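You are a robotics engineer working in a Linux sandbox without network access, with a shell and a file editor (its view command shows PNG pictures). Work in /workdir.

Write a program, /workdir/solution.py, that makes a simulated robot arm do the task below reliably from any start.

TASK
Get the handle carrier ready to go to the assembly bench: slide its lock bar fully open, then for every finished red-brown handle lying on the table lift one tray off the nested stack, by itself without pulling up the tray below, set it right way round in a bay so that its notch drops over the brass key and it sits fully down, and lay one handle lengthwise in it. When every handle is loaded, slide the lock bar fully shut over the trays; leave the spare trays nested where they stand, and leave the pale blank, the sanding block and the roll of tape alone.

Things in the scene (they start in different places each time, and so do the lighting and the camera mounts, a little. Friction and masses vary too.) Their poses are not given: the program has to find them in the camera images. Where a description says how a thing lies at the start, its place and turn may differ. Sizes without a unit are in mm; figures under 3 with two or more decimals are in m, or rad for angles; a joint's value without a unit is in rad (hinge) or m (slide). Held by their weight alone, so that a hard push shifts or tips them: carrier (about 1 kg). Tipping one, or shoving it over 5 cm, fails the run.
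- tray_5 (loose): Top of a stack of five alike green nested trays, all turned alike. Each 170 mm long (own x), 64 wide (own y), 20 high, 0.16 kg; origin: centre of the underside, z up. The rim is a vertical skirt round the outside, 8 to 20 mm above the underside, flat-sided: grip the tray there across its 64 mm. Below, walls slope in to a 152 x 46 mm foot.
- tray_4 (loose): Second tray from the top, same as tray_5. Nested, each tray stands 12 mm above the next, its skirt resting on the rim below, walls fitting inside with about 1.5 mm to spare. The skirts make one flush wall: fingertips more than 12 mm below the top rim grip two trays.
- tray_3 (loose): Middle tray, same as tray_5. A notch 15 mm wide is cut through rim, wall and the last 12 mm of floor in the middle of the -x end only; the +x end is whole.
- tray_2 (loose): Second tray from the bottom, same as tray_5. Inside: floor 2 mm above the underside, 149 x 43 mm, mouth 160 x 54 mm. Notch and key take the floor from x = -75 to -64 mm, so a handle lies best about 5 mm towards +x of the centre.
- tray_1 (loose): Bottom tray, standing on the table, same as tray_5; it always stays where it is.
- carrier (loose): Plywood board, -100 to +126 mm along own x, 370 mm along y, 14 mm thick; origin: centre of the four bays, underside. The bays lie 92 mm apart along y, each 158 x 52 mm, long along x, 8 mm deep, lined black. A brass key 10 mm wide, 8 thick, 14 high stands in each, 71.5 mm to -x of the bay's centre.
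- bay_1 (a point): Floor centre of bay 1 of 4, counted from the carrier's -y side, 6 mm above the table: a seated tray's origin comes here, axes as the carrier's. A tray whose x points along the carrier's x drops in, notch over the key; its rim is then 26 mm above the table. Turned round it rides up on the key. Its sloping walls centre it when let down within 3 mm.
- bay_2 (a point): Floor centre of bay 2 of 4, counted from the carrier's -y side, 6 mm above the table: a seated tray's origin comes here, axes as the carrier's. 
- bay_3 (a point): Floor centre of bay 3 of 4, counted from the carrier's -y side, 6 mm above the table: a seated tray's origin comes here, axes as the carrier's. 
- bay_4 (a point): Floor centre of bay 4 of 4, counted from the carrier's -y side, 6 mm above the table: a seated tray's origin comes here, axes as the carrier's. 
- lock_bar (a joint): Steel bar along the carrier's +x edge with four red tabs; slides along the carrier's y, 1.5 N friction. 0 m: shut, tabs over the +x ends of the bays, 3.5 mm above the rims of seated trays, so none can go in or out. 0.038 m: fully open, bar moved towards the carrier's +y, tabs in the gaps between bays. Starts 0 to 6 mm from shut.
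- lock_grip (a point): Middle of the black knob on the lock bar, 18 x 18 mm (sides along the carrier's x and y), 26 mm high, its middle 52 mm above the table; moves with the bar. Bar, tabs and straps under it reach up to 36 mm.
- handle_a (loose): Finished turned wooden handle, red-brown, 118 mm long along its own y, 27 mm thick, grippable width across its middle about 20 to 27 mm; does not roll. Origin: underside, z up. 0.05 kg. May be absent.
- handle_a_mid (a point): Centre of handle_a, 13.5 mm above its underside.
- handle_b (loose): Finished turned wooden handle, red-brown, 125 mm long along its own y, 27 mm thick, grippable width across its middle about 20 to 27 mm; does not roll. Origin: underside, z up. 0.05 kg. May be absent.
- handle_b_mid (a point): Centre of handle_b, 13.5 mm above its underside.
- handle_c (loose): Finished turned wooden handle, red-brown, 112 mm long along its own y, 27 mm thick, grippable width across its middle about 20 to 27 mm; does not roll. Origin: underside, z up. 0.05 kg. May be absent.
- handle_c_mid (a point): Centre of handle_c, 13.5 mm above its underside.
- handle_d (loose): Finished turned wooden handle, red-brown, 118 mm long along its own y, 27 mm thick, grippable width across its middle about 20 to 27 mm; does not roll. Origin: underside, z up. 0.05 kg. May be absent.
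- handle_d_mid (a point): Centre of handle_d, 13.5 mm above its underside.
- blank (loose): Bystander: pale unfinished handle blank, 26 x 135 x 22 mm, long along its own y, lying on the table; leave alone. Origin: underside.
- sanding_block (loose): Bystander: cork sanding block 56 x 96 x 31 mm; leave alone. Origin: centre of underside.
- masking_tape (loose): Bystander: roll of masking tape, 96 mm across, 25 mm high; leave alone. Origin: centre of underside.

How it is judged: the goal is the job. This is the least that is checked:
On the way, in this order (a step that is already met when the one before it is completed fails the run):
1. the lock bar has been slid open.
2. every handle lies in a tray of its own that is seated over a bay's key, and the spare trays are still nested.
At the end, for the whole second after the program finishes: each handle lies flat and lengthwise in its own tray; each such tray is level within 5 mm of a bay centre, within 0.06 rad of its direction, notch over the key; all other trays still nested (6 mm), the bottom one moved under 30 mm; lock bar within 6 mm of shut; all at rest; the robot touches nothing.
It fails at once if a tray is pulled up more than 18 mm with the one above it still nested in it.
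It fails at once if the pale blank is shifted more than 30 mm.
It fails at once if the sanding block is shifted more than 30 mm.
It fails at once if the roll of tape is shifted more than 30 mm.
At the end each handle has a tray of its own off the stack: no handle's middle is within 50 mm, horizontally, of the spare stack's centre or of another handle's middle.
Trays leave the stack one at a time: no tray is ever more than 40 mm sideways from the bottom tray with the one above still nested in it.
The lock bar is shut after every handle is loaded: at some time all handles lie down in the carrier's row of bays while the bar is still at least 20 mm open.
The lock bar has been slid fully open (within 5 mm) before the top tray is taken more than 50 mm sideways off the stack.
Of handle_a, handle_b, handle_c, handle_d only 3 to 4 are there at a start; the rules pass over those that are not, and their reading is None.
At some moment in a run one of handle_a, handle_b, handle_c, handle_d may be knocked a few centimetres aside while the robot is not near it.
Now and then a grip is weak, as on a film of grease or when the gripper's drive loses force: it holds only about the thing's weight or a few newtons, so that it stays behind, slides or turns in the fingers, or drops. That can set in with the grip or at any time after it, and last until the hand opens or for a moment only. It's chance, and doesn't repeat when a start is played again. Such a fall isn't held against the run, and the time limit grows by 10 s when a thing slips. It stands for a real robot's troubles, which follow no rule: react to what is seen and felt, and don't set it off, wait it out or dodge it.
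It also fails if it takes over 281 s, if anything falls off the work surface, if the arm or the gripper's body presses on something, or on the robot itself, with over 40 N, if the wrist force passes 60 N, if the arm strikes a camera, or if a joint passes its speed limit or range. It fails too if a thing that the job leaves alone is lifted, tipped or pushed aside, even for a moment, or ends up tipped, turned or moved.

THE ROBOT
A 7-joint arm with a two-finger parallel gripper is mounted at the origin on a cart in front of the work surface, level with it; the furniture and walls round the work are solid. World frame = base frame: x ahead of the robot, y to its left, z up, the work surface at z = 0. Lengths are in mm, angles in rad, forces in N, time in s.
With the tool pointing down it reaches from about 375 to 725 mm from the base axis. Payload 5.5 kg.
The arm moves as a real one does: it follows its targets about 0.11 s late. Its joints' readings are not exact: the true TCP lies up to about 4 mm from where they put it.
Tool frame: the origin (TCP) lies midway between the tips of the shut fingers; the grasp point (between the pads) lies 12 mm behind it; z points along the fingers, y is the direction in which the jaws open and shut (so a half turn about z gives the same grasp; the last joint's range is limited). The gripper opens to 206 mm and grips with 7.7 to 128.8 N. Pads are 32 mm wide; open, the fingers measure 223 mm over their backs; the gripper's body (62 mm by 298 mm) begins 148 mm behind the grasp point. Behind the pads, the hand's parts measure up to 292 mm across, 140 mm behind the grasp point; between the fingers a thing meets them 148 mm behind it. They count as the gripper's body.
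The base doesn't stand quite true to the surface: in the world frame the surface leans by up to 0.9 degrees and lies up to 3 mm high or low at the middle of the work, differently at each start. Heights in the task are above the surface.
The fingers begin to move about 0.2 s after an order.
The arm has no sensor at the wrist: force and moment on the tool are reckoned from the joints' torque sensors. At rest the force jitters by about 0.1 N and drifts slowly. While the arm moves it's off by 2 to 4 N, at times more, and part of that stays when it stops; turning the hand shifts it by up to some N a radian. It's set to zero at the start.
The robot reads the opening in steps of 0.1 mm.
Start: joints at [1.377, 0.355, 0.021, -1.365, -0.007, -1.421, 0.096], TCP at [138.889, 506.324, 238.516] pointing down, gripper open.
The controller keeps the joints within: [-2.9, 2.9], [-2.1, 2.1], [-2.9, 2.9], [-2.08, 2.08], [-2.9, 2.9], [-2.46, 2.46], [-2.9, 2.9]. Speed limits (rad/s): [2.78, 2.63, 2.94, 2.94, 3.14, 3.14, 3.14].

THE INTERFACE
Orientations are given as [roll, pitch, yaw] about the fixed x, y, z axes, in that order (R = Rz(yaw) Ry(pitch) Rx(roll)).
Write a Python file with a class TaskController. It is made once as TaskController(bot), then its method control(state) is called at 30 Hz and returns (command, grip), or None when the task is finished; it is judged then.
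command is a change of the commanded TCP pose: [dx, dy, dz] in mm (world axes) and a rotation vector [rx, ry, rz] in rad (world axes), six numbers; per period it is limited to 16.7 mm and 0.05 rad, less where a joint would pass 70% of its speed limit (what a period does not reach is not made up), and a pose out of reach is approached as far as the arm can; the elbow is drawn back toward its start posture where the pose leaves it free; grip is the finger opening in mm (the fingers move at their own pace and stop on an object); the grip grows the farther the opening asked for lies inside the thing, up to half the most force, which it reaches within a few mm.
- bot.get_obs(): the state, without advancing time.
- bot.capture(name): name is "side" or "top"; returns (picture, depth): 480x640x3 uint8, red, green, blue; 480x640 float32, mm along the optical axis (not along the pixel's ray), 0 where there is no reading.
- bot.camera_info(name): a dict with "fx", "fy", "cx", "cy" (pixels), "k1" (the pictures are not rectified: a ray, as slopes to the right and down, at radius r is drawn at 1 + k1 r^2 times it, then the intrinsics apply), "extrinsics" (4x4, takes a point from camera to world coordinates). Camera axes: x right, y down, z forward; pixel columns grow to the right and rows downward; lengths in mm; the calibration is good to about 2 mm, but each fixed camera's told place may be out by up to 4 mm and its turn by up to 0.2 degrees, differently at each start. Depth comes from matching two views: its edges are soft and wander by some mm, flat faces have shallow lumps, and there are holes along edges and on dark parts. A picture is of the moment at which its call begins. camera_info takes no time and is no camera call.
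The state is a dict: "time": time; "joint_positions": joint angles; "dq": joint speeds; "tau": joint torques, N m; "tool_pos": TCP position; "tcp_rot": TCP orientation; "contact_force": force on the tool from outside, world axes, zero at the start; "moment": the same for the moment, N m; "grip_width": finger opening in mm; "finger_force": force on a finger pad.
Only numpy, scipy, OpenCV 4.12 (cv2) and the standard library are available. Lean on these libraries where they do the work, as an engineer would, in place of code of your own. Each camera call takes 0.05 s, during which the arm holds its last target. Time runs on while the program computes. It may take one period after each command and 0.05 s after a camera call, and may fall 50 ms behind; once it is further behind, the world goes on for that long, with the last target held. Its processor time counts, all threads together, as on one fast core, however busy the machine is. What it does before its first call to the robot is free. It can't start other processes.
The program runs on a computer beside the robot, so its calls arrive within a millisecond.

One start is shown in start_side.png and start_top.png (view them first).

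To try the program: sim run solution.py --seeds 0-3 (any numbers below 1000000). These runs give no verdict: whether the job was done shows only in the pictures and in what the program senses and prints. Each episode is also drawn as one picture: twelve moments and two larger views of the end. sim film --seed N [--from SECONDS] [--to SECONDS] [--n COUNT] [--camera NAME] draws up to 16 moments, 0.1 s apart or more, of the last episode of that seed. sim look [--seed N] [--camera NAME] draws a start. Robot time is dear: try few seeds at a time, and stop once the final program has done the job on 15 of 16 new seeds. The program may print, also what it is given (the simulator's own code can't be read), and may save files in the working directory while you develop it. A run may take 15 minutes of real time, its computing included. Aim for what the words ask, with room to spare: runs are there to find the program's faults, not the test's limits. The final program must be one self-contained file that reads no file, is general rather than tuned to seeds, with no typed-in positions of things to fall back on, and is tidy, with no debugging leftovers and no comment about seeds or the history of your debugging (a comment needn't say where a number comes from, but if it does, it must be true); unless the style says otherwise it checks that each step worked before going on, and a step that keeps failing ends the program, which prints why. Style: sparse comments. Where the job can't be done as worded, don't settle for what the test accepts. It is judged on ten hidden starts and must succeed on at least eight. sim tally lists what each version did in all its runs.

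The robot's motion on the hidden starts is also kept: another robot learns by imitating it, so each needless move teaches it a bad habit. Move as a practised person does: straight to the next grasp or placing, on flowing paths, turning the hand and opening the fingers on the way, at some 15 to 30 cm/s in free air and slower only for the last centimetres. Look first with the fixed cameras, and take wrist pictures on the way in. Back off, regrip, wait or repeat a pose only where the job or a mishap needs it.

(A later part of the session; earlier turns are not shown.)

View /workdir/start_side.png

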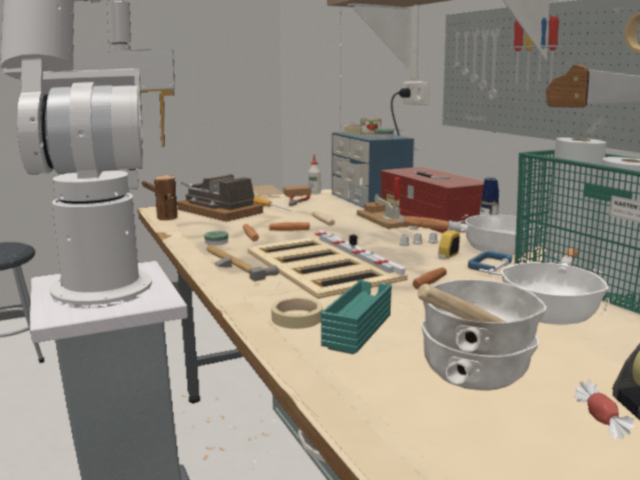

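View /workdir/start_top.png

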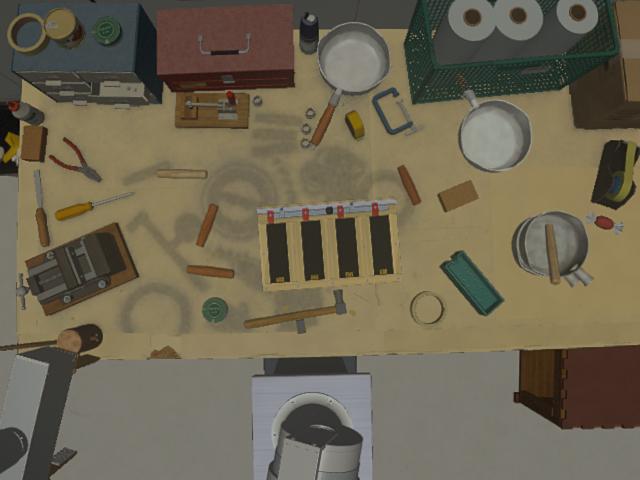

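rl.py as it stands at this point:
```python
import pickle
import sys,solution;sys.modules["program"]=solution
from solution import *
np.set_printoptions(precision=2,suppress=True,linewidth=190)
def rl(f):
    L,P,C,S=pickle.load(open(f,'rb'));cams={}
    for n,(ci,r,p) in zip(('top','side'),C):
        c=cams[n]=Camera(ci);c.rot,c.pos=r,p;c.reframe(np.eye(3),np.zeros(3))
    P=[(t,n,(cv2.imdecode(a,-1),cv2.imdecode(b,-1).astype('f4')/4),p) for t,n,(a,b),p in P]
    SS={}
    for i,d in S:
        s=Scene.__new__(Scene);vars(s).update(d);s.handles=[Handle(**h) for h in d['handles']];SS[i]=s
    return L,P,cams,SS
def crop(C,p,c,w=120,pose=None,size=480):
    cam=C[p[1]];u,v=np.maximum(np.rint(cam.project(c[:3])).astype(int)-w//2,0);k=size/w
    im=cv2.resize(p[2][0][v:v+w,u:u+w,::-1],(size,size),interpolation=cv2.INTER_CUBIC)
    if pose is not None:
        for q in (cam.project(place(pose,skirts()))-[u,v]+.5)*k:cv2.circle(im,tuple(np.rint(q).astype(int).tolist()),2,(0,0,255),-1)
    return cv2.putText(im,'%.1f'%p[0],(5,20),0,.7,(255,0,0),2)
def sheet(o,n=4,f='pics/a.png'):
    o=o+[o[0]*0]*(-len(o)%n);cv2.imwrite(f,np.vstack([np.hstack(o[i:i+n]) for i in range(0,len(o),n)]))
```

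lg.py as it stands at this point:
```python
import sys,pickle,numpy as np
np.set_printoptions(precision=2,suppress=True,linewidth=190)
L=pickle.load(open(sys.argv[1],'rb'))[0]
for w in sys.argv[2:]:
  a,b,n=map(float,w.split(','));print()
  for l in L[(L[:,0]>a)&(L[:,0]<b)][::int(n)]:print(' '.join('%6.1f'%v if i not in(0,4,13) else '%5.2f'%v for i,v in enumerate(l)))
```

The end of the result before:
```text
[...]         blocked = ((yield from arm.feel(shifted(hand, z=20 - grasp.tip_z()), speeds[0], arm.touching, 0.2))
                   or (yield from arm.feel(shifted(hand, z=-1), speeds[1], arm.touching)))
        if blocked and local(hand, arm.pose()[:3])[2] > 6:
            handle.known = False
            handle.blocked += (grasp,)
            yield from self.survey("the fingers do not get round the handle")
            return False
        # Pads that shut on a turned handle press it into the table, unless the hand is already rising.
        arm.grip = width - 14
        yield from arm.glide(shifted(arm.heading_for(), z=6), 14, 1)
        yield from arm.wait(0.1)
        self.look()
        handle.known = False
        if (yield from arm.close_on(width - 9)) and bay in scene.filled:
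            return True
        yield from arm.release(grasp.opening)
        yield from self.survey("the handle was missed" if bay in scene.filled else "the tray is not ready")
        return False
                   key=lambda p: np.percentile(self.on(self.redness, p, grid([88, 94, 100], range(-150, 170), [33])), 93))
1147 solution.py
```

```bash
cd /workdir; python3 - <<'E'
from rl import *
o=[]
for f in('457_-302','355_-339','511_-426','363_-375','434_-452','337_-340','338_-321','434_-344'):
  L,P,C,S=rl(f'data/r_{f}.pkl');T=[p for p in P if p[1]=='top']
  m=((T[0][2][0]*.35+T[-1][2][0]*.65)).astype('u1');o.append(crop(C,(T[-1][0],'top',(m,)),[490,-260,0],210))
sheet(o)
E
python3 lg.py data/r_355_-339.pkl 62.1,62.9,1 22.7,23.4,1
```

View /workdir/pics/a.png

```text

62.11  356.9 -267.8   17.2 -3.18    0.7    0.2    2.6    1.4   -2.5    1.3   44.0   44.0  0.00
62.14  356.9 -267.8   21.3 -3.18    0.6    0.2   -2.0    1.7   -1.9    5.2   44.0   44.0  2.10
62.17  356.9 -267.8   21.5 -3.18    0.6    0.2   -2.5    1.0    1.6   37.8   44.0   44.0 18.71
62.21  356.9 -267.8   21.8 -3.18    0.6    0.2   -2.9    2.2    6.6   46.9   44.0   44.0 22.76
62.24  356.9 -267.8   22.3 -3.18    0.6    0.1   -3.4    2.8    6.6   43.6   44.0   44.0 21.17
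62.27  356.9 -267.8   23.0 -3.18    0.5   -0.1   -4.0    3.0    3.0   26.7   44.0   44.0 12.81
62.31  356.9 -267.8   23.8 -3.18    0.4   -0.3   -4.6    3.3   -0.4   12.2   88.0   44.0  5.40
62.34  356.9 -267.8   24.6 -3.18    0.1   -0.4   -5.3    2.4   -2.4    3.8   88.0   44.0  1.33
62.38  356.9 -267.8   25.3 -3.18   -0.3   -0.4   -5.7    1.7   -2.6    0.8   88.0   44.0  0.02
62.41  356.9 -267.8   25.9 -3.18   -0.9   -0.2   -5.9    2.3   -2.6    0.6   88.0   44.0  0.00
62.44  356.9 -267.8   26.2 -3.18   -1.5    0.2   -5.7    2.0   -2.7    0.6   88.0   44.0  0.00
62.48  356.9 -267.8   26.3 -3.18   -2.2    0.7   -5.1    2.1   -2.6    0.7   88.0   44.0  0.00
62.51  356.9 -267.8   26.3 -3.18   -2.6    1.1   -4.3    1.9   -2.7    0.4   88.0   44.0  0.00
62.54  356.9 -267.8   26.3 -3.18   -2.7    1.3   -3.5    1.6   -2.8    0.5   88.0   46.9  0.00
62.58  356.9 -267.8   26.3 -3.18   -2.6    1.3   -2.7    1.1   -2.9    0.6   88.0   52.6  0.00
62.61  356.9 -267.8   26.3 -3.18   -2.2    1.2   -1.9    1.5   -2.5    0.3   88.0   59.8  0.00
62.64  356.9 -267.8   26.3 -3.18   -1.7    1.0   -1.4    2.0    1.2    1.3   88.0   67.6  1.94
62.67  356.9 -267.8   26.3 -3.18   -1.3    1.0   -0.9    0.8   -0.6   -0.7   88.0   75.9  0.27
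62.71  356.9 -267.8   26.3 -3.18   -0.8    0.9   -0.6    0.8   -2.0   -0.5   88.0   82.0  0.07
62.74  356.9 -267.8   26.3 -3.18   -0.5    0.7   -0.4    1.0   -2.0   -0.7   88.0   85.1  0.24
62.77  356.9 -267.8   26.3 -3.18   -0.3    0.6   -0.2    1.0   -1.7   -0.8   88.0   86.6  0.33
62.81  356.9 -267.8   28.2 -3.18   -0.2    0.6   -2.0    0.7   -1.6   -1.0   88.0   87.3  0.38
62.84  356.9 -267.8   28.3 -3.18   -0.2    0.5   -2.1    0.9   -1.7   -1.2   88.0   87.6  0.39
62.88  356.9 -267.8   28.7 -3.18   -0.2    0.6   -2.3    1.7   -2.0   -1.5   88.0   87.8  0.33

22.71  527.9  -33.8   27.3 -0.77   -0.0    0.4    0.4    3.7   -0.9   -0.1   58.0   88.0  0.00
22.74  527.9  -33.8   27.3 -0.77   -0.1    0.4    0.3    3.7   -1.0   -0.2   58.0   88.0  0.00
22.77  527.9  -33.8   27.3 -0.77   -0.1    0.3    0.2    3.7   -1.0   -0.2   58.0   88.0  0.00
22.81  527.9  -33.8   27.3 -0.77   -0.2    0.3    0.2    3.7   -1.0    0.0   58.0   88.0  0.00
22.84  527.9  -33.8   27.3 -0.77   -0.2    0.3    0.2    3.8   -0.9   -0.0   58.0   88.0  0.00
22.88  527.9  -33.8   27.3 -0.77   -0.2    0.3    0.3    3.7   -1.0   -0.0   58.0   88.0  0.00
22.91  527.9  -33.8   27.3 -0.77   -0.3    0.3    0.3    3.9   -1.0    0.0   58.0   88.0  0.00
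22.94  527.9  -33.8   27.3 -0.77   -0.3    0.4    0.3    3.8   -1.1   -0.1   58.0   85.1  0.00
22.98  527.9  -33.8   27.3 -0.77   -0.3    0.3    0.3    3.6   -1.1   -0.1   58.0   79.3  0.00
23.01  527.9  -33.8   27.3 -0.77   -0.4    0.3    0.3    3.7   -1.2    0.0   58.0   72.2  0.00
23.04  527.9  -33.8   27.3 -0.77   -0.4    0.3    0.3    3.6   -1.3   -0.2   58.0   65.3  0.11
23.07  527.9  -33.8   27.3 -0.77   -0.4    0.3    0.3    3.1   -0.7    1.5   58.0   62.3 68.68
23.11  527.9  -33.8   27.5 -0.77   -0.3    0.3    0.1    5.5    0.1    3.8   58.0   61.6 73.62
23.14  527.9  -33.7   28.1 -0.77   -0.4    0.3   -0.4    5.3   -0.3    2.6   58.0   61.4 72.95
23.18  528.0  -33.6   29.0 -0.77   -0.4    0.2   -1.3    0.8    9.3   49.6   58.0   60.9 32.02
23.21  528.0  -33.4   30.3 -0.77   -0.1   -0.0   -2.4    5.3    3.9   51.6   58.0   59.6 30.39
23.24  528.1  -33.3   31.8 -0.77    0.0   -0.2   -3.6   -4.9   10.2   59.1   58.0   59.0 34.45
23.27  528.1  -33.1   33.2 -0.77    0.1   -0.4   -5.0   -3.6    7.9   48.5   58.0   58.6 31.13
23.31  528.2  -32.9   34.7 -0.77   -0.0   -0.5   -6.3    0.7    3.5   35.0   58.0   58.5 25.67
23.34  528.2  -32.7   36.2 -0.77   -0.1   -0.6   -7.5    4.5   -0.6   19.0   58.0   58.4 17.65
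23.38  528.3  -32.6   37.4 -0.77   -0.2   -0.7   -8.5    6.4   -1.1    4.2   58.0   58.3  6.98
```

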